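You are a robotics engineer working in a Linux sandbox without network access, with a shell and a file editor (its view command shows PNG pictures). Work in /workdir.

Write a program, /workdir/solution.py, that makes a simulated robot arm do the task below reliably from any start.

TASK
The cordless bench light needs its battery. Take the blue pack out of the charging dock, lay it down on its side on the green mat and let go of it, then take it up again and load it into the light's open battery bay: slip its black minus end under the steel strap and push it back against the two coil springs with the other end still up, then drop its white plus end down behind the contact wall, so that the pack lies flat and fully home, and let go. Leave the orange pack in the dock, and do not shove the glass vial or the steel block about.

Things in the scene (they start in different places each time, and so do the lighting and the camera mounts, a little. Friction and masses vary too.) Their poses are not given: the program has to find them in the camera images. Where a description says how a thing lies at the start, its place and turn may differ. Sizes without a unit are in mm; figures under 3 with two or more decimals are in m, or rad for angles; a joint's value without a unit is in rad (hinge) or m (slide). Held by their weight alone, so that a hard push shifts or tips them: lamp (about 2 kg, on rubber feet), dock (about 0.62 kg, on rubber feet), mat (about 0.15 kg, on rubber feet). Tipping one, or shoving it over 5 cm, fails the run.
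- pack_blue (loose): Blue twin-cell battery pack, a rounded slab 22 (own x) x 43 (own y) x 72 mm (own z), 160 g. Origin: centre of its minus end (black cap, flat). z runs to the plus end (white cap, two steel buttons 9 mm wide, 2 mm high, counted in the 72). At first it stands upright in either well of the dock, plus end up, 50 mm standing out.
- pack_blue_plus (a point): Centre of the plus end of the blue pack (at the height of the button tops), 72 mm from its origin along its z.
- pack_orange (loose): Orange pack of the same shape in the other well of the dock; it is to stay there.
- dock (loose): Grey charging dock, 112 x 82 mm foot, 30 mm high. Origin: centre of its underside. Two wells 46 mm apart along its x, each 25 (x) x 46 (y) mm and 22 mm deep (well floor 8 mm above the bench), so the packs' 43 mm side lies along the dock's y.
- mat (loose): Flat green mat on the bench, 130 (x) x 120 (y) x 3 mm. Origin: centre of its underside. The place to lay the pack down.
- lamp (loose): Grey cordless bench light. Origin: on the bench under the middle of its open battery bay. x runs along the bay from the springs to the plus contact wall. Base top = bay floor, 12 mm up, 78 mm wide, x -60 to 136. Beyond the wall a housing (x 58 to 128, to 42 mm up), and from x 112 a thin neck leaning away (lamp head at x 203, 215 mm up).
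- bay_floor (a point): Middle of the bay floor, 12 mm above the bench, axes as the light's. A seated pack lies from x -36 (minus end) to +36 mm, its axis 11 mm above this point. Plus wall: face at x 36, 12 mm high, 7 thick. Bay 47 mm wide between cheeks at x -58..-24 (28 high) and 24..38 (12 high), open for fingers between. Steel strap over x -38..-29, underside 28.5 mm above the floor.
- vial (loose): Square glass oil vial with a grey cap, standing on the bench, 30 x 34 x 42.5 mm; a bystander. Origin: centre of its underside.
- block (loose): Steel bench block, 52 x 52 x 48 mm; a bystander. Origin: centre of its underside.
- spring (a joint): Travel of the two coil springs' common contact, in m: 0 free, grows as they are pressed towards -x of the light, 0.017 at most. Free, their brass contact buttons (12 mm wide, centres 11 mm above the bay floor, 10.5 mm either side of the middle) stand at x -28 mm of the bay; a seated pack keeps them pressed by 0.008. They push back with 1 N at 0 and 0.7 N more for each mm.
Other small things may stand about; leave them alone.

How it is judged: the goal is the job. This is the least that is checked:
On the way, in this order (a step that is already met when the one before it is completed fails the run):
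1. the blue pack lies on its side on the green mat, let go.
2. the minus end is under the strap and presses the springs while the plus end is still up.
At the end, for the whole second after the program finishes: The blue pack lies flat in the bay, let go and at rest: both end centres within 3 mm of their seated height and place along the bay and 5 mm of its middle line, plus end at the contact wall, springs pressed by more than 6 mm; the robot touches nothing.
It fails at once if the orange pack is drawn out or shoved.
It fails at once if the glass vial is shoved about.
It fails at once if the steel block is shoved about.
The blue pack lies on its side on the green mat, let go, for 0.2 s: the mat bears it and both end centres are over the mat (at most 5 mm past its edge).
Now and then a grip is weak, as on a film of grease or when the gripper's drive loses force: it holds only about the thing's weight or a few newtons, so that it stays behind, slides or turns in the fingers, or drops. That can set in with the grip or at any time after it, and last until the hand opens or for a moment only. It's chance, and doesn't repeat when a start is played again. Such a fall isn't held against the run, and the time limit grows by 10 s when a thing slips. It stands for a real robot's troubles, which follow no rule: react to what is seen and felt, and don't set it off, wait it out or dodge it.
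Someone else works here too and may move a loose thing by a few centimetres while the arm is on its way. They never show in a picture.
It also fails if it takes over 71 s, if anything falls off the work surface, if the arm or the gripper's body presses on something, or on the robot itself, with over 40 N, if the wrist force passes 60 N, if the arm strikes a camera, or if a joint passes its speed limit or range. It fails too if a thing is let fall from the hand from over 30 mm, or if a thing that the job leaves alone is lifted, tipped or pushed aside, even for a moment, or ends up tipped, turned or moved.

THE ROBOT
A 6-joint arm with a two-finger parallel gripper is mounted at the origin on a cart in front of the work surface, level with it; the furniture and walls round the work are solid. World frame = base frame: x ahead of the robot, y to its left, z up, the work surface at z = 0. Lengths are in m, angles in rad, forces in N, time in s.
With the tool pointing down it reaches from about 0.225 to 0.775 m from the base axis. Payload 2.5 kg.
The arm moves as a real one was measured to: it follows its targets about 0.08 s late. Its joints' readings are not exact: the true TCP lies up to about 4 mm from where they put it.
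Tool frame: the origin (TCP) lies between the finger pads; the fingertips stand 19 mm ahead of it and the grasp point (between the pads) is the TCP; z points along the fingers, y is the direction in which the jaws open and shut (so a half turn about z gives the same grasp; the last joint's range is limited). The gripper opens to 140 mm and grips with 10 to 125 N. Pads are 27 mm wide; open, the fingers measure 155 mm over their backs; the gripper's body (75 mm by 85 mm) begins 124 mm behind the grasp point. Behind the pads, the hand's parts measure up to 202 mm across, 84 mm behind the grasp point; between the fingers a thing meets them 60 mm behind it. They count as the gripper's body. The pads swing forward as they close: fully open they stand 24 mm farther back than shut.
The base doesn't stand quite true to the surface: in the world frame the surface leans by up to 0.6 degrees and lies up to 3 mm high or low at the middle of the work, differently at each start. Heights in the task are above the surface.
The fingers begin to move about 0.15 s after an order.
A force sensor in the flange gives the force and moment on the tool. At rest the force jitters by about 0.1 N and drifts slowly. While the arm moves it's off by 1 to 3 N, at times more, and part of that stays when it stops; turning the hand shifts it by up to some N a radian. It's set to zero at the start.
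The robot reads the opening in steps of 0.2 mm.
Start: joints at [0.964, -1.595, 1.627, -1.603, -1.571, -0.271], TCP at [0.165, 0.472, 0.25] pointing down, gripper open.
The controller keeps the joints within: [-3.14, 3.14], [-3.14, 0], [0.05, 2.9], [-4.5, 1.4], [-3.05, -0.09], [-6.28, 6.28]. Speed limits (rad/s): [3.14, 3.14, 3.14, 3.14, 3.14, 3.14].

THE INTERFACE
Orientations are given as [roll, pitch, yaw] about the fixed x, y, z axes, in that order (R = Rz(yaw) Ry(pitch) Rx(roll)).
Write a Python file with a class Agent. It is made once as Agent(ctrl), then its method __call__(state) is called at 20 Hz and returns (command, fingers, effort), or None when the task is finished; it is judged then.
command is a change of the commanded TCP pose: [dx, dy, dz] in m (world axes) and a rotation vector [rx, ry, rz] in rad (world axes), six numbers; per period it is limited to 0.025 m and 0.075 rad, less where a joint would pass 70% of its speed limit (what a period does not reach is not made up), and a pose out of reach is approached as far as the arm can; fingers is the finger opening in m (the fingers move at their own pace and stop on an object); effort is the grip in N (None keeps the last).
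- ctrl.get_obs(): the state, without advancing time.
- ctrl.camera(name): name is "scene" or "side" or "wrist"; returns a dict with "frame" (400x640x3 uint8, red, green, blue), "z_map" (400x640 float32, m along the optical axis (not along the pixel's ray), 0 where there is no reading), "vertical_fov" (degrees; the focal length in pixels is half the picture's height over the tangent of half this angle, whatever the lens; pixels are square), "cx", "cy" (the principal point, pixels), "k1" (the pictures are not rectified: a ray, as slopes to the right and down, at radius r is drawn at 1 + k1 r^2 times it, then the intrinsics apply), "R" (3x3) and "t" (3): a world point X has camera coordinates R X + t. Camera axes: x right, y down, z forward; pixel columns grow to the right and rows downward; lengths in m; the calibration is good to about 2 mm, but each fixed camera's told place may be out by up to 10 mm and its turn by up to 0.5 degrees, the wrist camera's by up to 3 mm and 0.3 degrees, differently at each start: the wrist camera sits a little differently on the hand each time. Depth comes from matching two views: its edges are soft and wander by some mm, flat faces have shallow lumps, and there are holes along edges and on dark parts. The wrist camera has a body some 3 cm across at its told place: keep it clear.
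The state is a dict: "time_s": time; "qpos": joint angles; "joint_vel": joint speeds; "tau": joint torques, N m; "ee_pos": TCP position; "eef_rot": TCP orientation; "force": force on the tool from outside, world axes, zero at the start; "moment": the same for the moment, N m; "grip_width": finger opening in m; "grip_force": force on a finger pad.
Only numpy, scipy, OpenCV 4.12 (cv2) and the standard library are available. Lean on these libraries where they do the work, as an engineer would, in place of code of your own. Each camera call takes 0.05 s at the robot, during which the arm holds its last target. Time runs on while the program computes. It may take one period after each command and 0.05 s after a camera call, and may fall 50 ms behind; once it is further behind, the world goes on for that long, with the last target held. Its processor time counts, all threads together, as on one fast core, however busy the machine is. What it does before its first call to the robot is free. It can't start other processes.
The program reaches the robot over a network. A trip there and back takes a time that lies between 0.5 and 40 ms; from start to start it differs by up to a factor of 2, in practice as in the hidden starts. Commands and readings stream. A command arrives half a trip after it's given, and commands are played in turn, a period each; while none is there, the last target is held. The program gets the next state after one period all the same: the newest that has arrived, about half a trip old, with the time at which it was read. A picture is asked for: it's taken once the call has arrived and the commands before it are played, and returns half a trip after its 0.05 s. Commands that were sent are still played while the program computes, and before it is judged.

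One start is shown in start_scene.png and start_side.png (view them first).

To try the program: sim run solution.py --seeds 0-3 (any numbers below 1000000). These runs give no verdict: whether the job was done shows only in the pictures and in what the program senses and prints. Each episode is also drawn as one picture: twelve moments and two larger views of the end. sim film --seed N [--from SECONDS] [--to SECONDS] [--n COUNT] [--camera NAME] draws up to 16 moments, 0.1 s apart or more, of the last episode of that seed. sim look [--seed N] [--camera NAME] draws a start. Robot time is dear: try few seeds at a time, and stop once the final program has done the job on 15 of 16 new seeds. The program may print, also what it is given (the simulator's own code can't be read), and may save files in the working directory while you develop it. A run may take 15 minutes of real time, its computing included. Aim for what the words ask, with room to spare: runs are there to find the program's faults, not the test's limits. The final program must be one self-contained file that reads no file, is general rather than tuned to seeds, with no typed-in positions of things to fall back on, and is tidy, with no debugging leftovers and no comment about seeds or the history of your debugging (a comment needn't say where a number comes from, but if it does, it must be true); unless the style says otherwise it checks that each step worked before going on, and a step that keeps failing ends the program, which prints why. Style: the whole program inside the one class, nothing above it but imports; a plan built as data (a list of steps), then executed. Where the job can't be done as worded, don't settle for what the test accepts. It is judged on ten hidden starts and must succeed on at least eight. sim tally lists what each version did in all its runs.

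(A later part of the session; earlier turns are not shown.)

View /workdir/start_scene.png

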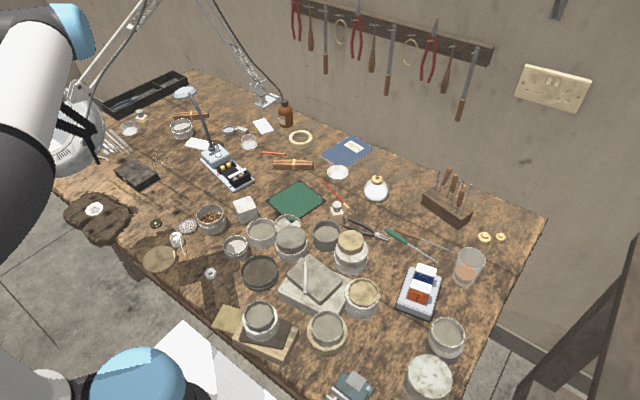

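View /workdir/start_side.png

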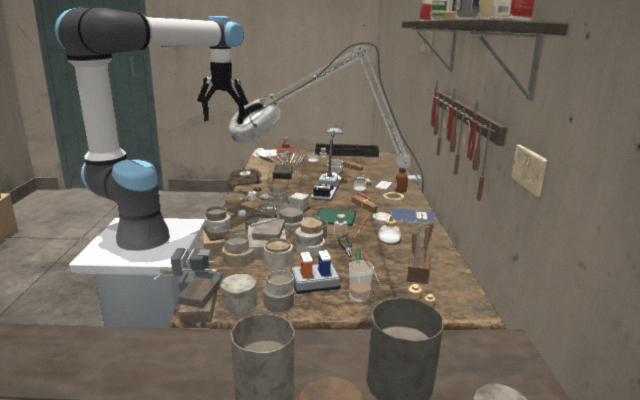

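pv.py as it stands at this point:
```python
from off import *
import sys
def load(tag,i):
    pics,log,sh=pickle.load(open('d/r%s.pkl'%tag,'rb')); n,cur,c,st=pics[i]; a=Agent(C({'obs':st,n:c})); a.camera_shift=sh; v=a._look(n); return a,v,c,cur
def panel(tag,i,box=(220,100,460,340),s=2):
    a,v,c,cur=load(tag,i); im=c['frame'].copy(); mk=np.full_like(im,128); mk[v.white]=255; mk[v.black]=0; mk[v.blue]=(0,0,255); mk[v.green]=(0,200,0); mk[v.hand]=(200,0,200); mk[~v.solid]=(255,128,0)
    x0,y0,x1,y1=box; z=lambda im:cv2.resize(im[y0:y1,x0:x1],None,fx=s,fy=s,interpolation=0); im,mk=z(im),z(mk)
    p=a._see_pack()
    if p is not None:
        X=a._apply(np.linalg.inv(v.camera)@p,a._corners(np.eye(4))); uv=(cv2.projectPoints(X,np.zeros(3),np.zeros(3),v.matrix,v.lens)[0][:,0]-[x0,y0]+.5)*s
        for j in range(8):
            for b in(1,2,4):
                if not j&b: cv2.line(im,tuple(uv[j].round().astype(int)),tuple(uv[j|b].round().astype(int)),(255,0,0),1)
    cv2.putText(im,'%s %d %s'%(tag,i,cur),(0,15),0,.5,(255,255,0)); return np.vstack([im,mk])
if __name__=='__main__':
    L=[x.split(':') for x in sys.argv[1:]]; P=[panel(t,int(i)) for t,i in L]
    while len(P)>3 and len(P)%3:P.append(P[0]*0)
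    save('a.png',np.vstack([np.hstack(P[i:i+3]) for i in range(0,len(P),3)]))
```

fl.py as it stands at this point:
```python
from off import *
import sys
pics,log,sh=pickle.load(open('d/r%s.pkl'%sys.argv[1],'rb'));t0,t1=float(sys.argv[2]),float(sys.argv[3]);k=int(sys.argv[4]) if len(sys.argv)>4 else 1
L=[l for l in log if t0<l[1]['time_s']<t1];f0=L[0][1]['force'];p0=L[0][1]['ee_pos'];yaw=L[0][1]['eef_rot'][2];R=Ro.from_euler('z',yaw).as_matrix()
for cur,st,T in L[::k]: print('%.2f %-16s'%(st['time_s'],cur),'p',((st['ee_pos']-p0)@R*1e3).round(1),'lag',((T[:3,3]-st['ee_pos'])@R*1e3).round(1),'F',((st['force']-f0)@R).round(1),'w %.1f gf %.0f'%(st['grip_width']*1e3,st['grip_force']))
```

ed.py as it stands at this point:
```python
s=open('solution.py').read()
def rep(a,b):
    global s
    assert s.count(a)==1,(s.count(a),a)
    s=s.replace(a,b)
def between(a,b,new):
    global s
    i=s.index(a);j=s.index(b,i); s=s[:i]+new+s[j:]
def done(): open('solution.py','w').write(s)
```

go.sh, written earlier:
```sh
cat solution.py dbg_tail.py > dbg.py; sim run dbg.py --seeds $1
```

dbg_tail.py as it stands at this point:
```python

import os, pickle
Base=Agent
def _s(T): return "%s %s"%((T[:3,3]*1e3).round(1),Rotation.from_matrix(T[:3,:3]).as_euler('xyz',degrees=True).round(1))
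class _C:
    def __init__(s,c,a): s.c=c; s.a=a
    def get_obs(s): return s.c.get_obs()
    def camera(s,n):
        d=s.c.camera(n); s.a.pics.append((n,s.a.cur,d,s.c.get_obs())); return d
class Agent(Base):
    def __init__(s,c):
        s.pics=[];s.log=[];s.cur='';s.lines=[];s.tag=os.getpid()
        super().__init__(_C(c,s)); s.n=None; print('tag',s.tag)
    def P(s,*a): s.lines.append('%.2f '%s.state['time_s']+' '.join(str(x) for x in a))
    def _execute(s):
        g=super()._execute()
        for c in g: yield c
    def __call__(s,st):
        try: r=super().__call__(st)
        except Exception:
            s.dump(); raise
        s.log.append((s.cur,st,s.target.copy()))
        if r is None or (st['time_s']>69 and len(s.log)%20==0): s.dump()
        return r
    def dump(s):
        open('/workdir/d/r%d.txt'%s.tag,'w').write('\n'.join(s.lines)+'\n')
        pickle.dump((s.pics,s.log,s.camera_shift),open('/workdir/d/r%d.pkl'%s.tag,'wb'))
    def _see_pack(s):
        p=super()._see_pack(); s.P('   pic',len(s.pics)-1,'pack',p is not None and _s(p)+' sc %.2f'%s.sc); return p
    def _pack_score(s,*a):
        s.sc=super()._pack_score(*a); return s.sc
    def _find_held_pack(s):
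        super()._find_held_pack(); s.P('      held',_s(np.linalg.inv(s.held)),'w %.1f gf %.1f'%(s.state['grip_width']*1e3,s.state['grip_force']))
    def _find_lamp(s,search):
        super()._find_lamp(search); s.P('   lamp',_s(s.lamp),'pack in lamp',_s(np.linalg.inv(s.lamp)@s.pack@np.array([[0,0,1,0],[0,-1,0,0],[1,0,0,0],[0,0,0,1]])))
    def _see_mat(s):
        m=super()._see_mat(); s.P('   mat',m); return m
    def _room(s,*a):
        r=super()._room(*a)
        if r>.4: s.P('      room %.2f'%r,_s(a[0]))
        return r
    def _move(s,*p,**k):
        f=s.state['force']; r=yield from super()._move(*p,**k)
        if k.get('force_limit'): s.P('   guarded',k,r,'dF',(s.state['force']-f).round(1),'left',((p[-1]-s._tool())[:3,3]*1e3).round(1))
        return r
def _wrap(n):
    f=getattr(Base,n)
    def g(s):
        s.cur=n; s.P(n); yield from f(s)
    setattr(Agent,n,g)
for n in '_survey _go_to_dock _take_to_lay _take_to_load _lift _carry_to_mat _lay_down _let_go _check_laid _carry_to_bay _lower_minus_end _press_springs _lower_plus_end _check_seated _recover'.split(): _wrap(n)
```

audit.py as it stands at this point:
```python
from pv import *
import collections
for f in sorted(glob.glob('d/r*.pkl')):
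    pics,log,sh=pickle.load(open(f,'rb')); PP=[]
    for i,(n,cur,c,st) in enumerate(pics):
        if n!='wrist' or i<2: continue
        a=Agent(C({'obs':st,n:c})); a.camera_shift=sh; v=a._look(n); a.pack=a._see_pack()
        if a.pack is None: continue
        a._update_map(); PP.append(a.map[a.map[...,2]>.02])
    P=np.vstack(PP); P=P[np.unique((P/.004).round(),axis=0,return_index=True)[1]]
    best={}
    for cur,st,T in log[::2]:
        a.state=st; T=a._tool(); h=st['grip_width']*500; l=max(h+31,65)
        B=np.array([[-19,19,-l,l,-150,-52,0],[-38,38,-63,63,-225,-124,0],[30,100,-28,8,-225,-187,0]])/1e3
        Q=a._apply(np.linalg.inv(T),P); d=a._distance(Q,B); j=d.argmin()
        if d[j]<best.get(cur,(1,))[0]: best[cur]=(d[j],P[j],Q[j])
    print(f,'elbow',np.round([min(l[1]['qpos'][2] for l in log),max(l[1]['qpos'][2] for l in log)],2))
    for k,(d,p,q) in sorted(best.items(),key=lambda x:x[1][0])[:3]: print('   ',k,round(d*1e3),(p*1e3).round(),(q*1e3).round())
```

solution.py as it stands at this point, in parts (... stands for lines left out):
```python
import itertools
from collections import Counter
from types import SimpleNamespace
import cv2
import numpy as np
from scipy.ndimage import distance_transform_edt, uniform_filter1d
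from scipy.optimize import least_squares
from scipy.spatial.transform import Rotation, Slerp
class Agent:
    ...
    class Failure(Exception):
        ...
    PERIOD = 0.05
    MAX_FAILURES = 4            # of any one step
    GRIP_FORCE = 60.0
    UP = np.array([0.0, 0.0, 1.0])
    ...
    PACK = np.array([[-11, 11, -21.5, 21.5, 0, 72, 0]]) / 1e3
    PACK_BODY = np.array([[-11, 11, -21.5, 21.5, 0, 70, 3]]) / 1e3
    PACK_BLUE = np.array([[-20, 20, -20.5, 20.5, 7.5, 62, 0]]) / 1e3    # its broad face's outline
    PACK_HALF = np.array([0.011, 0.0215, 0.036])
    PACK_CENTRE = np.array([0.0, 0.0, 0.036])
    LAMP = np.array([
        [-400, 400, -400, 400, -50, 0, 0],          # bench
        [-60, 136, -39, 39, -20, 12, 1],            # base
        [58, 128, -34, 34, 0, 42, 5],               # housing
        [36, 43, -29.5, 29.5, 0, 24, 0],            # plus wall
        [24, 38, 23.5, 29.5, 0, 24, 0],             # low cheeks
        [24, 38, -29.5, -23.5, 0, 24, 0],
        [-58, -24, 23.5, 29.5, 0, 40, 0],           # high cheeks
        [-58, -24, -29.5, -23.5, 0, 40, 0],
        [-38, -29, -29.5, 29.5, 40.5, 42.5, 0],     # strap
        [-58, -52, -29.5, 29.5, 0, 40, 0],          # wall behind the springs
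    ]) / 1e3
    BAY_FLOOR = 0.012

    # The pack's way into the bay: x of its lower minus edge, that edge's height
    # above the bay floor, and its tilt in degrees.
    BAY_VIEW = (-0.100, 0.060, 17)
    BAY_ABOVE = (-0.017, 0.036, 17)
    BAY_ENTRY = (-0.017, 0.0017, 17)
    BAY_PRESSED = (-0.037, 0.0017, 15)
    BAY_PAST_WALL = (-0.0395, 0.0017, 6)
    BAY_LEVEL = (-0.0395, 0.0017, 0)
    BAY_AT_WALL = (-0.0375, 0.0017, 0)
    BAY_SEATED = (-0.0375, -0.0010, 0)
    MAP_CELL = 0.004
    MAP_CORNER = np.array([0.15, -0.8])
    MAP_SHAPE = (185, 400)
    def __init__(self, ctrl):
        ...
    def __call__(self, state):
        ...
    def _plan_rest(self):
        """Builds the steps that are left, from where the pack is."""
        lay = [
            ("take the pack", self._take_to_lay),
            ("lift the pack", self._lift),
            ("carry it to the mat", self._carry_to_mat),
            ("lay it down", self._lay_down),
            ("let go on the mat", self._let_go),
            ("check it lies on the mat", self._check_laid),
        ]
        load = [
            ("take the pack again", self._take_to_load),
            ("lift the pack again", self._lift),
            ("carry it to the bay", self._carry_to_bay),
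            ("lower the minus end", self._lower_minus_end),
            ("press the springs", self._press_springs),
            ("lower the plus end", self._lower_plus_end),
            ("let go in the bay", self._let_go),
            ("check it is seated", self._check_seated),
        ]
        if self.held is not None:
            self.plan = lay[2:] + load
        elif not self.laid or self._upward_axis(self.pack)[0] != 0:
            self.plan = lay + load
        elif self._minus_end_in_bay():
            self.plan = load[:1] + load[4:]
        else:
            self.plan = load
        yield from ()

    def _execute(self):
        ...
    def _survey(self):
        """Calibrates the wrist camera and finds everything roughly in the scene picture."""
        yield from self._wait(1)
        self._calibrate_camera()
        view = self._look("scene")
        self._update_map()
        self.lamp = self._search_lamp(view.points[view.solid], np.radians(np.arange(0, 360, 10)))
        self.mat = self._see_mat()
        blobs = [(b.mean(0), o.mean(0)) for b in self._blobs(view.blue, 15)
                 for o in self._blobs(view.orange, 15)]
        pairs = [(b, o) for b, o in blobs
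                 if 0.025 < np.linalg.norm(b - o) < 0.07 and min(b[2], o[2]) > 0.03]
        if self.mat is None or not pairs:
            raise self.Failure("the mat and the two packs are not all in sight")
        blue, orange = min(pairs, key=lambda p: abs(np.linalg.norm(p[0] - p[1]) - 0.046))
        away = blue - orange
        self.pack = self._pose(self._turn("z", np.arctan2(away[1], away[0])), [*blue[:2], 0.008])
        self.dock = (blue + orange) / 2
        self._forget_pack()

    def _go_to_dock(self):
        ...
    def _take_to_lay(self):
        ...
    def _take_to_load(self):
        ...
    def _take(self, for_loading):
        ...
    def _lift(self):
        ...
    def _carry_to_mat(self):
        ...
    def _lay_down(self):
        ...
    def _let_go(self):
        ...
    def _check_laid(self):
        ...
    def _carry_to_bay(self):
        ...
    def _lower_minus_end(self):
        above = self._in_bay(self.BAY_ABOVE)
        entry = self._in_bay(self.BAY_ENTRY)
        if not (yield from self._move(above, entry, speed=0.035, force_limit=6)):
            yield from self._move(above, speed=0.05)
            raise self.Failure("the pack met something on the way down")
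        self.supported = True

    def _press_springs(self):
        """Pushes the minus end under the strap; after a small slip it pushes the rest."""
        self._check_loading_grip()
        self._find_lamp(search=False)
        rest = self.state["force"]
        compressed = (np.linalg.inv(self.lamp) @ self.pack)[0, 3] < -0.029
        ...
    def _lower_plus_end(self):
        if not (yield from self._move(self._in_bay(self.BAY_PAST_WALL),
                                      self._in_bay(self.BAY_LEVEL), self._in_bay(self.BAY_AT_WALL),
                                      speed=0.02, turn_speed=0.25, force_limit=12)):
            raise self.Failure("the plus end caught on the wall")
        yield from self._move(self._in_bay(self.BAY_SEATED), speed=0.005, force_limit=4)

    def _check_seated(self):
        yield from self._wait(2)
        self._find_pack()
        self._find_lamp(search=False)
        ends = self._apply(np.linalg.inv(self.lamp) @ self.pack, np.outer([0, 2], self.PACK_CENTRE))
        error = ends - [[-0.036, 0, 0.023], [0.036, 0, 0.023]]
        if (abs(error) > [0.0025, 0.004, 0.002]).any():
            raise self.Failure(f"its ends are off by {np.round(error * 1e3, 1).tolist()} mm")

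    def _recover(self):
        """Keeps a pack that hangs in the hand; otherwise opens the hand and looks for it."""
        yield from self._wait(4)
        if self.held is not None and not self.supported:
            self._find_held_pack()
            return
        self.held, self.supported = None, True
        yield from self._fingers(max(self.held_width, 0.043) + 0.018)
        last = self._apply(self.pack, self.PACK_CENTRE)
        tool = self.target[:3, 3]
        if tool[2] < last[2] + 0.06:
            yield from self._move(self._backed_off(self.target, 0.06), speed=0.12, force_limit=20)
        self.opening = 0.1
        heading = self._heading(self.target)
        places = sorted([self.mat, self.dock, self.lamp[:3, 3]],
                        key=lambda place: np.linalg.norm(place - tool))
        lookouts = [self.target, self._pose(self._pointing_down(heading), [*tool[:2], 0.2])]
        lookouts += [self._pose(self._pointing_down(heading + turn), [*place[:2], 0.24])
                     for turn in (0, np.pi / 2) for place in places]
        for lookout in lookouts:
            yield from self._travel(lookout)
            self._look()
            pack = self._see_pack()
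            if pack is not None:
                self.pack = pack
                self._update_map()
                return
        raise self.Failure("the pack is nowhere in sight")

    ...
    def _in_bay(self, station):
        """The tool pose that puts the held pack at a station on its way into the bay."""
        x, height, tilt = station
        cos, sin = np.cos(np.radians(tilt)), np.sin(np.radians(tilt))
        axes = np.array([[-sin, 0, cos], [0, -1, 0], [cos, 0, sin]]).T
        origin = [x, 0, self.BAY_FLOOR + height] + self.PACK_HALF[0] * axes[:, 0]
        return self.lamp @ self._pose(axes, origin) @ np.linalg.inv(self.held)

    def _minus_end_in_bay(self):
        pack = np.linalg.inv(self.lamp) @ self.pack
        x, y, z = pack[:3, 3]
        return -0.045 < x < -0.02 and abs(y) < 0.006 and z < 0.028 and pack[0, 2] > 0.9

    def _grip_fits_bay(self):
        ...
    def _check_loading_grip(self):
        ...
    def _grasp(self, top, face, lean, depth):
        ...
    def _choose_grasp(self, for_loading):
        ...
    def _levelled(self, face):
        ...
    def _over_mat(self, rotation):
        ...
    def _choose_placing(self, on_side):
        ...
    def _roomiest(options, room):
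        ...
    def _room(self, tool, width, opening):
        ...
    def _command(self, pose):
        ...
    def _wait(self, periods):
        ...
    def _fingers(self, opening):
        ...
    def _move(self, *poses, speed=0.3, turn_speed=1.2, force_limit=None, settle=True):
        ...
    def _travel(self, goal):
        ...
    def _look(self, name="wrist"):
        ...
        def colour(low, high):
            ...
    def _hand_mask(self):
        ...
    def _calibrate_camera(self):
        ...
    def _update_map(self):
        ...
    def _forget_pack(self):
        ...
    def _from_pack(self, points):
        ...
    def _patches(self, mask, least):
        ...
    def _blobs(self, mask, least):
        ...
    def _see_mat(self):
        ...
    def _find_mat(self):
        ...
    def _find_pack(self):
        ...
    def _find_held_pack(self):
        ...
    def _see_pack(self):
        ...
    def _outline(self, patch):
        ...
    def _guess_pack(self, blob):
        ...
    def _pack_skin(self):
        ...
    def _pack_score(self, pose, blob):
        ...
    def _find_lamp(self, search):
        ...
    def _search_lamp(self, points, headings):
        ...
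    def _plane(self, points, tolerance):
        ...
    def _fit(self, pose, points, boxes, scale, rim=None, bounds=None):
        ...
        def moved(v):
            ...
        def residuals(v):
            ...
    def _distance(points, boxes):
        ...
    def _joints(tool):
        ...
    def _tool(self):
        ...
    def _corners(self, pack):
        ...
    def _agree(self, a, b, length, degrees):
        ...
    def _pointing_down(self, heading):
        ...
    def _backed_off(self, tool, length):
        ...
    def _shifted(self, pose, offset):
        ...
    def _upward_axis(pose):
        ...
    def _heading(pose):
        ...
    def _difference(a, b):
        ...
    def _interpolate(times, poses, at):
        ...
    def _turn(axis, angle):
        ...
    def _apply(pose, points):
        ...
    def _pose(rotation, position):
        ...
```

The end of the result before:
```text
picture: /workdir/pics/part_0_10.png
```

```bash
cd /workdir; cat > o6.py <<'E'
from pv import *
import re
for tag in sys.argv[1:]:
  pics,log,sh=pickle.load(open('d/r%s.pkl'%tag,'rb')); ref=None
  m=re.findall(r'lamp \[(.*?)\] \[(.*?)\]',open('d/r%s.txt'%tag).read())[0]; L=Agent._pose(Ro.from_euler('xyz',np.array(m[1].split(),float),degrees=True).as_matrix(),np.array(m[0].split(),float)/1e3)
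  for i,(n,cur,c,st) in enumerate(pics):
    if cur not in('_press_springs','_check_seated'): continue
    a=Agent(C({'obs':st,n:c})); a.camera_shift=sh; v=a._look(n); a.pack=a._see_pack(); a.lamp=L; a._find_lamp(False)
    if ref is None: ref=a.lamp
    print(tag,i,cur,st['time_s'],show(np.linalg.inv(ref)@a.lamp),'pack',(np.linalg.inv(a.lamp)@a.pack)[:3,3]*1e3)
E
python3 o6.py 1787 1790; grep -E "lamp|guarded" d/r1791.txt | tail -n 14 | cut -c1-150; T=$(grep _press_springs d/r1787.txt | cut -d' ' -f1); python3 fl.py 1787 $T 49 2
```

View /workdir/pics/part_0_10.png

```text
1787 34 _press_springs 44.2 (array([0., 0., 0.]), array([0., 0., 0.])) pack [-20.4837   0.4524  23.8768]
1787 35 _press_springs 45.7667 (array([-0.4, -0.2, -0.3]), array([-0. , -0. ,  0.2])) pack [-38.1396   0.334   25.0495]
1787 36 _check_seated 49.5667 (array([-1. , -0.8,  0.3]), array([-0.1, -0.1,  0.3])) pack [-36.5431   0.1995  23.0674]
1790 29 _press_springs 42.3583 (array([-0., -0.,  0.]), array([0., 0., 0.])) pack [-20.4063   0.0833  24.0532]
1790 30 _press_springs 43.9667 (array([-0.5, -0.1, -0.2]), array([0. , 0. , 0.1])) pack [-38.1064   0.2593  24.8378]
1790 31 _check_seated 47.7667 (array([-0.9, -0.5,  0.6]), array([-0. , -0.1,  0.1])) pack [-36.3104   0.2411  22.9576]
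38.46    lamp [5.597e+02 4.047e+02 5.000e-01] [ 0.1  0.4 81.8] pack in lamp [-36.2   1.   23.7] [ 0.2 -0.3 -0.9]
39.62    guarded {'speed': 0.018, 'force_limit': 15} True dF [-0.3  5.3  0.6] left [ 0.1 -0.7 -0.3]
40.20    guarded {'speed': 0.018, 'force_limit': 15} True dF [ 1.3  0.6 -0.2] left [-0.  -0.8 -0.4]
41.83    guarded {'speed': 0.02, 'turn_speed': 0.25, 'force_limit': 12} False dF [-1.2 -7.1  0.6] left [ 0.   1.4 -0. ]
43.33    guarded {'speed': 0.12, 'force_limit': 20} True dF [-0.1 -0.  -0.6] left [-0.1 -0.  -0.1]
45.55    guarded {'speed': 0.06, 'force_limit': 8} True dF [-0.3  0.3 -0.1] left [0.  0.  0.1]
46.33    lamp [5.595e+02 4.017e+02 4.000e-01] [ 0.1  0.4 81.8] pack in lamp [-36.1   0.3  24.8] [-0.4 -0.1 -0.1]
47.42    guarded {'speed': 0.018, 'force_limit': 15} True dF [ 0.5  5.8 -1.3] left [ 0.1 -0.7 -0.2]
48.92    guarded {'speed': 0.02, 'turn_speed': 0.25, 'force_limit': 12} False dF [ 0.2 -7.2  0.4] left [-0.   1.5  0. ]
50.48    guarded {'speed': 0.12, 'force_limit': 20} True dF [-0.6  0.1 -0.3] left [-0.1 -0.  -0.1]
52.69    guarded {'speed': 0.06, 'force_limit': 8} True dF [ 0.5 -0.7  0.4] left [0.  0.  0.1]
53.49    lamp [5.593e+02 3.983e+02 4.000e-01] [ 0.1  0.4 81.9] pack in lamp [-36.1   1.3  24.6] [-0.4 -0.2 -0.9]
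54.68    guarded {'speed': 0.018, 'force_limit': 15} True dF [ 0.3  5.7 -1.4] left [ 0.1 -0.7 -0.2]
56.31    guarded {'speed': 0.02, 'turn_speed': 0.25, 'force_limit': 12} False dF [ 0.4 -7.2  1.2] left [0.  1.7 0. ]
44.37 _press_springs   p [0. 0. 0.] lag [-0.8 -0.1  0.1] F [0. 0. 0.] w 40.2 gf 59
44.47 _press_springs   p [-0.3  0.  -0. ] lag [-2.3 -0.1  0.1] F [ 0.2  0.  -0.1] w 40.2 gf 59
44.57 _press_springs   p [-1.6 -0.  -0.1] lag [-2.8 -0.1  0.1] F [-0.2  0.4  0.2] w 40.2 gf 59
44.67 _press_springs   p [-3.4 -0.  -0.1] lag [-2.8 -0.1  0.1] F [ 0.2 -0.5 -0.4] w 40.2 gf 59
44.77 _press_springs   p [-5.1 -0.1 -0.2] lag [-2.8 -0.1  0.1] F [ 0.5 -1.  -0.5] w 40.2 gf 59
44.87 _press_springs   p [-6.9 -0.1 -0.2] lag [-2.8 -0.1  0.1] F [ 0.8 -0.5 -0.4] w 40.2 gf 59
44.97 _press_springs   p [-8.5 -0.1 -0.2] lag [-3.  -0.2 -0.1] F [ 2.1 -0.4 -0.4] w 40.2 gf 59
45.07 _press_springs   p [-10.1  -0.1  -0.1] lag [-3.2 -0.2 -0.1] F [ 3.6 -0.3 -0.4] w 40.2 gf 59
45.17 _press_springs   p [-11.8  -0.1  -0.1] lag [-3.3 -0.2 -0.2] F [ 4.4  0.4 -0.5] w 40.2 gf 59
45.27 _press_springs   p [-13.4  -0.2  -0.1] lag [-3.4 -0.2 -0.3] F [ 5.2  0.2 -0.5] w 40.2 gf 59
45.37 _press_springs   p [-15.1  -0.2  -0.1] lag [-3.3 -0.2 -0.3] F [ 6.2 -0.1  0. ] w 40.2 gf 59
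45.47 _press_springs   p [-16.7  -0.2  -0.1] lag [-2.  -0.2 -0.4] F [ 7.5 -0.1 -0.1] w 40.2 gf 59
45.57 _press_springs   p [-17.5  -0.2  -0.1] lag [-1.1 -0.2 -0.4] F [ 7.7 -0.1 -0.3] w 40.2 gf 59
45.67 _lower_plus_end  p [-17.7  -0.2  -0. ] lag [-0.9 -0.2 -0.5] F [ 8.  -0.2 -0.3] w 40.2 gf 59
45.87 _lower_plus_end  p [-17.7  -0.1  -0.1] lag [-0.7 -0.3 -1.2] F [ 7.8  0.  -0.4] w 40.2 gf 59
45.97 _lower_plus_end  p [-17.7  -0.2  -0.5] lag [-0.5 -0.2 -1.6] F [8.1 0.4 0. ] w 40.2 gf 59
46.07 _lower_plus_end  p [-17.3  -0.2  -1.2] lag [-0.5 -0.2 -1.7] F [ 9.  -0.3  0.7] w 40.2 gf 59
46.17 _lower_plus_end  p [-17.   -0.2  -2. ] lag [-0.6 -0.1 -1.7] F [ 8.9 -0.9  0.6] w 40.2 gf 59
46.27 _lower_plus_end  p [-16.7  -0.2  -2.8] lag [-0.6 -0.1 -1.7] F [ 8.6 -0.9  0.9] w 40.2 gf 59
46.37 _lower_plus_end  p [-16.4  -0.2  -3.7] lag [-0.6 -0.1 -1.7] F [ 8.9 -0.9  0.9] w 40.2 gf 59
46.47 _lower_plus_end  p [-16.1  -0.2  -4.5] lag [-0.5 -0.  -1.8] F [ 9.1 -1.3  0.3] w 40.2 gf 59
46.57 _lower_plus_end  p [-15.8  -0.3  -5.3] lag [-0.2 -0.  -1.8] F [ 9.7 -1.4  0.3] w 40.2 gf 59
46.67 _lower_plus_end  p [-15.3  -0.3  -6.2] lag [-0.1 -0.  -1.9] F [ 9.1 -1.9  1.6] w 40.2 gf 59
46.77 _lower_plus_end  p [-14.8  -0.3  -7.2] lag [-0.1  0.  -1.9] F [ 9.1 -1.8  1.2] w 40.2 gf 59
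46.87 _lower_plus_end  p [-14.2  -0.4  -8. ] lag [ 0.2  0.  -1.7] F [ 8.9 -1.3  1.3] w 40.2 gf 59
46.97 _lower_plus_end  p [-13.5  -0.4  -8.8] lag [ 0.9  0.1 -1.1] F [ 9.1 -1.1  2.5] w 40.2 gf 59
47.07 _lower_plus_end  p [-12.3  -0.4  -9.4] lag [-0.   0.  -0.5] F [ 8.1 -1.   1.9] w 40.2 gf 59
47.17 _lower_plus_end  p [-11.5  -0.3  -9.6] lag [-0.8 -0.  -0.3] F [ 7.5 -1.1  2.2] w 40.2 gf 59
47.27 _lower_plus_end  p [-11.5  -0.3  -9.6] lag [-0.9  0.  -0.4] F [ 7.1 -1.1  2.2] w 40.2 gf 59
47.37 _lower_plus_end  p [-11.5  -0.3  -9.6] lag [-0.9  0.  -0.8] F [ 7.3 -0.9  2.7] w 40.2 gf 59
47.47 _lower_plus_end  p [-11.5  -0.3  -9.8] lag [-0.9  0.  -1.1] F [ 7.1 -0.5  2.8] w 40.2 gf 60
47.57 _lower_plus_end  p [-11.5  -0.3 -10.3] lag [-0.9 -0.  -1.1] F [ 7.1 -0.2  2.4] w 40.2 gf 60
47.67 _lower_plus_end  p [-11.5  -0.3 -10.8] lag [-0.9 -0.  -1.1] F [ 7.6 -0.2  2.1] w 40.2 gf 60
47.77 _lower_plus_end  p [-11.5  -0.3 -11.2] lag [-0.9 -0.  -1.1] F [6.9 0.  4.8] w 40.2 gf 60
47.87 _lower_plus_end  p [-11.5  -0.4 -11.4] lag [-0.   0.   0.1] F [ 4.9  2.3 10.4] w 40.2 gf 60
47.97 _lower_plus_end  p [-11.2  -0.3 -11.2] lag [-0.2 -0.1 -0.1] F [ 3.2 -0.1  2. ] w 40.2 gf 59
48.07 _let_go          p [-11.2  -0.3 -11.2] lag [-0.2 -0.1 -0.1] F [2.8 0.3 2.5] w 40.2 gf 59
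48.17 _let_go          p [-11.2  -0.3 -11.2] lag [-0.3 -0.1 -0.1] F [2.9 0.1 2.6] w 40.2 gf 59
48.27 _let_go          p [-11.4  -0.3 -11.4] lag [-0.1 -0.1  0. ] F [1.2 0.1 2.3] w 52.2 gf 0
48.37 _let_go          p [-11.5  -0.3 -11.3] lag [0.  0.  2.3] F [1.3 0.1 2.5] w 61.0 gf 0
48.47 _let_go          p [-11.5  -0.3 -10.6] lag [ 0.1 -0.   7.1] F [ 1.  -0.1  1.8] w 61.0 gf 0
48.57 _let_go          p [-11.5  -0.2  -7.1] lag [ 0.2  0.  12.2] F [ 0.8 -0.5  1.4] w 61.0 gf 0
48.67 _let_go          p [-11.5  -0.1  -0.5] lag [ 0.3  0.1 16.4] F [ 0.9 -0.5  2.6] w 61.0 gf 0
48.77 _let_go          p [-11.3  -0.1   9.1] lag [ 0.2  0.1 17.7] F [ 0.1 -0.8  1.6] w 61.0 gf 0
48.87 _let_go          p [-11.2  -0.   20.1] lag [ 0.2  0.2 16.9] F [ 0.4 -0.1  1.3] w 61.0 gf 0
48.97 _let_go          p [-11.    0.1  30.9] lag [ 0.1  0.2 13.1] F [0.7 0.2 2.3] w 61.0 gf 0
```

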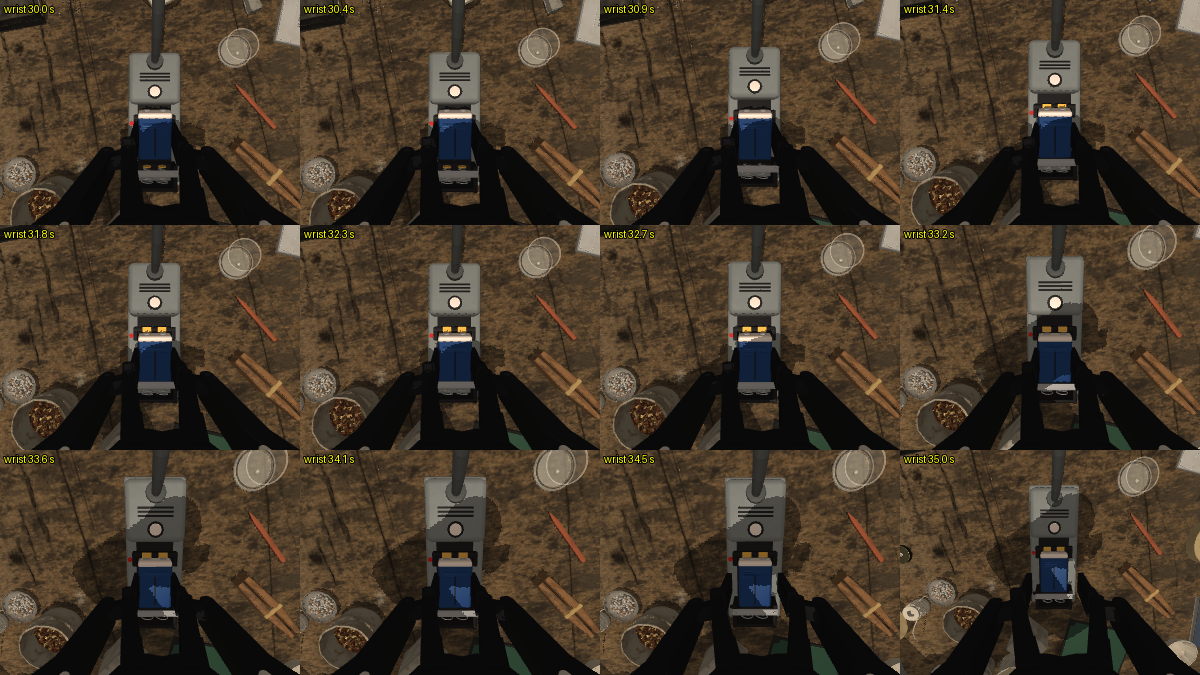

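```bash
cd /workdir; python3 - <<'E'
from ed import *
between("    # The pack's way into the bay","\n    MAP_CELL","""    # The pack's way into the bay: x of the centre of its minus end, the height of that end's
    # lower edge above the bay floor, and the tilt in degrees. Under the springs' load the arm
    # gives by about 1 mm. The light may slide a little too, so x never goes back.
    BAY_VIEW = (-0.103, 0.060, 17)
    BAY_ABOVE = (-0.020, 0.036, 17)
    BAY_ENTRY = (-0.020, 0.0017, 17)
    BAY_PRESSED = (-0.0375, 0.0017, 15)
    BAY_PAST_WALL = (-0.0393, 0.0017, 7)
    BAY_LEVEL = (-0.0393, 0.0017, 0)
    BAY_SEATED = (-0.0393, -0.0010, 0)
""")
rep("        origin = [x, 0, self.BAY_FLOOR + height] + self.PACK_HALF[0] * axes[:, 0]\n","        origin = [x, 0, self.BAY_FLOOR + height + self.PACK_HALF[0] * cos]\n")
rep("self._in_bay(self.BAY_LEVEL), self._in_bay(self.BAY_AT_WALL),","self._in_bay(self.BAY_LEVEL),")
rep("speed=0.02, turn_speed=0.25, force_limit=12","speed=0.02, turn_speed=0.3, force_limit=10")
between("        ends = self._apply(np.linalg.inv(self.lamp) @ self.pack","    def _recover(",'''        if not self._seated():
            raise self.Failure("the pack is not flat and fully home")

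''')
rep("    def _minus_end_in_bay(",'''    def _seated(self):
        ends = self._apply(np.linalg.inv(self.lamp) @ self.pack, np.outer([0, 2], self.PACK_CENTRE))
        return (abs(ends - [[-0.036, 0, 0.023], [0.036, 0, 0.023]]) < [0.002, 0.004, 0.002]).all()

    def _minus_end_in_bay(''')
rep("""        elif self._minus_end_in_bay():
""","""        elif self._seated():
            self.plan = load[-1:]
        elif self._minus_end_in_bay():
""")
rep("""                self._update_map()
                return
""","""                self._update_map()
                if np.linalg.norm(pack[:3, 3] - self.lamp[:3, 3]) < 0.06:
                    self._find_lamp(search=False)
                return
""")
done()
t=open('dbg_tail.py').read()
t=t.replace("s.a.pics.append((n,s.a.cur,d,s.c.get_obs()))","s.a.pics.append((n,s.a.cur,d,s.c.get_obs()))").replace("pickle.dump((s.pics,s.log","pickle.dump(([p if i<36 else (p[0],p[1],None,p[3]) for i,p in enumerate(s.pics)],s.log")
open('dbg_tail.py','w').write(t)
E
sed -i "s/if n!='wrist' or i<2: continue/if n!='wrist' or i<2 or c is None: continue/" audit.py
rm d/r*; sh go.sh 10,13 | grep -v drawn; for f in d/r*.txt; do t=${f#d/r}; t=${t%.txt}; sed -n '/_press_springs/,$p' $f | cut -c1-150;  T=$(grep -m1 _press_springs $f | cut -d' ' -f1); python3 fl.py $t $T $(python3 -c "print($T+4.2)") 3; python3 o6.py $t; done
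```

```text
seed 10: ran (30.35 s, 1.34 s of it while the program computed)
  peaks (forces smoothed over 0.04 s; joint_speed as a share of its limit): {'wrist_N': 8.92, 'joint_speed': 0.44}
  printed:
    tag 1977
    28.9 s: the pack is seated in the light.
seed 13: ran (32.36 s, 1.96 s of it while the program computed)
  peaks (forces smoothed over 0.04 s; joint_speed as a share of its limit): {'wrist_N': 9.41, 'joint_speed': 0.51}; upsets: ['mat was moved 32 mm at 10.3 s']
  printed:
    tag 1978
    30.9 s: the pack is seated in the light.
2 run
23.83 _press_springs
23.92    pic 18 pack [531.9 339.5  25.5] [  -2.7  -73.5 -100.2] sc 0.98
23.92       held [12.2  0.2 39.6] [  0.  -89.9  -0. ] w 40.2 gf 59.3
23.92    lamp [536.3 358.7   1.4] [ 0.5  0.5 77.9] pack in lamp [-19.9   0.   23.9] [  0.  -17.    0.1]
25.27    guarded {'speed': 0.018, 'force_limit': 15} True dF [1.4 6.7 0.2] left [-0.  -0.8 -0.3]
25.35    pic 19 pack [528.6 323.4  26.3] [  -2.   -75.5 -100.2] sc 0.77
25.35       held [12.2  0.4 39.3] [  0.  -89.9  -0. ] w 40.2 gf 59.2
25.35 _lower_plus_end
26.61    guarded {'speed': 0.02, 'turn_speed': 0.3, 'force_limit': 10} True dF [ 0.5 -0.2  1.5] left [-0.1 -1.1 -0.3]
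27.36    guarded {'speed': 0.005, 'force_limit': 4} False dF [ 0.1 -0.7 -1.5] left [-0.3 -2.  -1.4]
27.36 _let_go
28.71 _check_seated
28.88    pic 20 pack [528.7 322.4  25.2] [-88.  -89.1 -14.2] sc 0.84
28.88    lamp [536.4 357.9   1.8] [ 0.5  0.5 77.9] pack in lamp [-36.5   0.3  23. ] [ 0.4 -0.5 -0.1]
23.83 _press_springs   p [0. 0. 0.] lag [-0.2 -0.1  0.2] F [0. 0. 0.] w 40.2 gf 59
24.17 _press_springs   p [-0.5  0.  -0. ] lag [-2.1 -0.1  0.1] F [ 0.  -0.3  0.2] w 40.2 gf 59
24.32 _press_springs   p [-2.7 -0.  -0.1] lag [-2.5 -0.1  0.1] F [-0.7 -0.5  0.8] w 40.2 gf 59
24.47 _press_springs   p [-5.4 -0.  -0.2] lag [-2.5 -0.1  0.1] F [-0.2 -0.1  1. ] w 40.2 gf 59
24.62 _press_springs   p [-7.9  0.  -0.3] lag [-2.6 -0.1  0. ] F [1.3 0.2 1. ] w 40.2 gf 59
24.77 _press_springs   p [-10.4   0.   -0.3] lag [-2.8 -0.1 -0.1] F [3.2 0.  1.5] w 40.2 gf 59
24.92 _press_springs   p [-12.8   0.1  -0.4] lag [-3.  -0.2 -0.2] F [4.6 0.2 0.9] w 40.2 gf 59
25.07 _press_springs   p [-15.2   0.1  -0.4] lag [-1.6 -0.2 -0.3] F [ 6.3 -0.1  0.9] w 40.2 gf 59
25.22 _press_springs   p [-15.9   0.1  -0.4] lag [-0.8 -0.2 -0.3] F [ 6.8 -0.2  0.5] w 40.2 gf 59
25.51 _lower_plus_end  p [-16.    0.1  -0.5] lag [-0.6 -0.3 -1.2] F [6.2 0.6 1.1] w 40.2 gf 59
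25.66 _lower_plus_end  p [-15.9   0.1  -1.5] lag [-0.5 -0.2 -1.7] F [6.9 0.9 1.1] w 40.2 gf 59
25.81 _lower_plus_end  p [-15.5   0.   -2.9] lag [-0.7 -0.3 -1.7] F [6.8 0.7 1.6] w 40.2 gf 59
25.96 _lower_plus_end  p [-15.3  -0.   -4.5] lag [-0.6 -0.2 -1.8] F [6.8 0.3 1.4] w 40.2 gf 59
26.11 _lower_plus_end  p [-14.9  -0.   -6.1] lag [-0.4 -0.2 -1.8] F [7.1 0.1 0.9] w 40.2 gf 59
26.26 _lower_plus_end  p [-14.2  -0.1  -7.7] lag [-0.4 -0.2 -1.9] F [6.4 0.5 2.1] w 40.2 gf 59
26.41 _lower_plus_end  p [-13.5  -0.1  -9.1] lag [-0.9 -0.1 -1. ] F [ 6.7 -0.2  2.7] w 40.2 gf 59
26.56 _lower_plus_end  p [-13.3  -0.1  -9.9] lag [-1.2 -0.1 -0.3] F [ 6.5 -0.4  1.6] w 40.2 gf 59
26.71 _lower_plus_end  p [-13.4  -0.1  -9.9] lag [-1.1 -0.1 -0.7] F [ 6.7 -0.3  1.7] w 40.2 gf 59
26.86 _lower_plus_end  p [-13.4  -0.1 -10.3] lag [-1.  -0.1 -1. ] F [6.8 0.3 1.8] w 40.2 gf 59
27.01 _lower_plus_end  p [-13.4  -0.1 -11.1] lag [-1.  -0.1 -1. ] F [6.4 0.6 1.7] w 40.2 gf 59
27.16 _lower_plus_end  p [-13.4  -0.1 -11.6] lag [0. 0. 0.] F [5.2 1.9 7.6] w 40.2 gf 60
27.31 _lower_plus_end  p [-12.6  -0.  -11.4] lag [-0.8 -0.1 -0.2] F [ 6.5 -0.5  0.5] w 40.2 gf 59
27.46 _let_go          p [-12.5  -0.  -11.4] lag [-0.9 -0.1 -0.2] F [ 5.9 -0.1  0.7] w 40.2 gf 59
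27.61 _let_go          p [-13.2  -0.  -11.6] lag [-0.2 -0.1  0. ] F [-1.   0.7  2.2] w 56.4 gf 0
27.76 _let_go          p [-13.4  -0.1 -11.4] lag [ 0.1 -0.1  4.4] F [-0.8  0.4  2.2] w 61.0 gf 0
27.91 _let_go          p [-13.4  -0.1  -6.5] lag [ 0.1 -0.2 11.3] F [-1.2  0.6  0.9] w 61.0 gf 0
1977 18 _press_springs 23.9167 (array([0., 0., 0.]), array([-0.,  0., -0.])) pack [-19.9891   0.4838  23.9976]
1977 19 _press_springs 25.35 (array([-0.2, -0. , -0.1]), array([-0. ,  0. ,  0.1])) pack [-36.2521   0.3902  24.8218]
1977 20 _check_seated 28.8833 (array([-0.9, -0.3,  0.5]), array([-0.1, -0. ,  0.1])) pack [-36.4447   0.3407  23.1213]
25.88 _press_springs
25.96    pic 19 pack [556.7 388.1  24. ] [ -1.3 -73.5 -97.6] sc 0.95
25.96       held [12.2  0.2 39.7] [ 180.  -90. -180.] w 40.2 gf 59.1
25.96    lamp [ 5.599e+02  4.078e+02 -2.000e-01] [ 0.1  0.4 81.5] pack in lamp [-20.2   0.   24. ] [  0.  -16.9   0.1]
27.32    guarded {'speed': 0.018, 'force_limit': 15} True dF [2.  7.3 0.4] left [ 0.  -0.9 -0.3]
27.40    pic 20 pack [554.8 372.   24.8] [ -0.6 -75.3 -97.8] sc 0.73
27.40       held [12.2 -0.2 39.4] [ -0. -90.   0.] w 40.2 gf 59.2
27.40 _lower_plus_end
28.65    guarded {'speed': 0.02, 'turn_speed': 0.3, 'force_limit': 10} True dF [0.4 1.3 0.8] left [-0.1 -1.1 -0.3]
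29.40    guarded {'speed': 0.005, 'force_limit': 4} False dF [-0.4 -0.7 -1.5] left [-0.1 -2.1 -1.5]
29.40 _let_go
30.75 _check_seated
30.93    pic 21 pack [554.  371.3  23.7] [-69.5 -89.5 -29. ] sc 0.89
30.93    lamp [5.604e+02 4.069e+02 3.000e-01] [ 0.1  0.3 81.8] pack in lamp [-36.3   1.3  23.2] [ 0.3 -0.5 -0.3]
26.12 _press_springs   p [0. 0. 0.] lag [-0.8 -0.1  0.1] F [0. 0. 0.] w 40.2 gf 59
26.27 _press_springs   p [-1.1  0.  -0.1] lag [-2.4 -0.1  0.1] F [ 0.1 -0.4 -0.2] w 40.2 gf 59
26.42 _press_springs   p [-3.6  0.  -0.2] lag [-2.5 -0.1  0. ] F [0.6 0.4 0.1] w 40.2 gf 59
26.57 _press_springs   p [-6.2  0.  -0.4] lag [-2.5 -0.1  0. ] F [ 0.5  0.1 -0.4] w 40.2 gf 59
26.72 _press_springs   p [-8.6  0.  -0.4] lag [-2.7 -0.1 -0.1] F [ 2.   0.1 -0.2] w 40.2 gf 59
26.87 _press_springs   p [-11.    0.1  -0.4] lag [-2.9 -0.1 -0.2] F [ 4.3  0.  -0.1] w 40.2 gf 59
27.02 _press_springs   p [-13.4   0.1  -0.5] lag [-2.8 -0.1 -0.3] F [ 6.  -0.4  0.1] w 40.2 gf 59
27.17 _press_springs   p [-15.4   0.1  -0.5] lag [-1.2 -0.2 -0.3] F [ 7.  -0.4  0.9] w 40.2 gf 59
27.32 _lower_plus_end  p [-15.7   0.1  -0.5] lag [-0.8 -0.1 -0.5] F [ 7.4 -0.8  0.5] w 40.2 gf 59
27.60 _lower_plus_end  p [-15.8   0.2  -0.8] lag [-0.6 -0.1 -1.5] F [ 6.7 -0.4  0.9] w 40.2 gf 59
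27.75 _lower_plus_end  p [-15.5   0.2  -2. ] lag [-0.6  0.  -1.8] F [ 8.  -1.   0.3] w 40.2 gf 59
27.90 _lower_plus_end  p [-15.2   0.3  -3.5] lag [-0.7  0.1 -1.8] F [ 8.5 -1.2  0.6] w 40.2 gf 59
28.05 _lower_plus_end  p [-14.9   0.3  -5. ] lag [-0.5  0.  -2. ] F [ 8.9 -1.8  0.6] w 40.2 gf 59
28.20 _lower_plus_end  p [-14.4   0.3  -6.6] lag [-0.4  0.1 -2. ] F [ 7.7 -1.   1.1] w 40.2 gf 59
28.35 _lower_plus_end  p [-13.7   0.3  -8.3] lag [-0.5  0.1 -1.8] F [ 8.  -1.4  1.1] w 40.2 gf 59
28.50 _lower_plus_end  p [-13.1   0.4  -9.7] lag [-1.1 -0.  -0.6] F [ 9.6 -0.9  0.9] w 40.2 gf 59
28.65 _lower_plus_end  p [-13.    0.4 -10. ] lag [-1.1 -0.1 -0.4] F [ 8.8 -1.1  1.3] w 40.2 gf 59
28.80 _lower_plus_end  p [-13.1   0.4 -10.1] lag [-1.1 -0.  -1. ] F [ 8.7 -0.7  1.7] w 40.2 gf 59
28.95 _lower_plus_end  p [-13.1   0.5 -10.7] lag [-1.1 -0.1 -1.1] F [ 8.7 -0.3  1.6] w 40.2 gf 59
29.10 _lower_plus_end  p [-13.1   0.5 -11.5] lag [-1.1 -0.1 -1. ] F [ 8.3 -0.8  1.1] w 40.2 gf 59
29.25 _lower_plus_end  p [-13.    0.4 -11.8] lag [-0.1  0.   0. ] F [7.1 2.1 8.4] w 40.2 gf 60
29.40 _let_go          p [-12.1   0.6 -11.5] lag [-0.9 -0.1 -0.3] F [ 8.  -0.8 -0.2] w 40.2 gf 59
29.55 _let_go          p [-12.1   0.6 -11.5] lag [-1.  -0.1 -0.2] F [ 8.1 -0.9  0.1] w 40.2 gf 59
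29.70 _let_go          p [-13.    0.5 -11.7] lag [-0.  -0.1  0.8] F [ 1.  -0.6  1.1] w 61.0 gf 0
29.85 _let_go          p [-13.1   0.5 -10.7] lag [ 0.1 -0.1  6.7] F [ 1.2 -0.6  0.2] w 61.0 gf 0
30.00 _let_go          p [-13.1   0.5  -3.5] lag [ 0.1 -0.1 13.6] F [1.4 0.  1.4] w 61.0 gf 0
1978 19 _press_springs 25.9583 (array([0., 0., 0.]), array([ 0.,  0., -0.])) pack [-20.1005   0.1487  23.96  ]
1978 20 _press_springs 27.4 (array([-0.3, -0.3, -0.2]), array([-0. , -0. ,  0.3])) pack [-36.0246   0.0105  24.7999]
1978 21 _check_seated 30.925 (array([-0.9, -0.9,  0.5]), array([-0.1, -0.1,  0.3])) pack [-36.1656   1.3525  23.1224]
```

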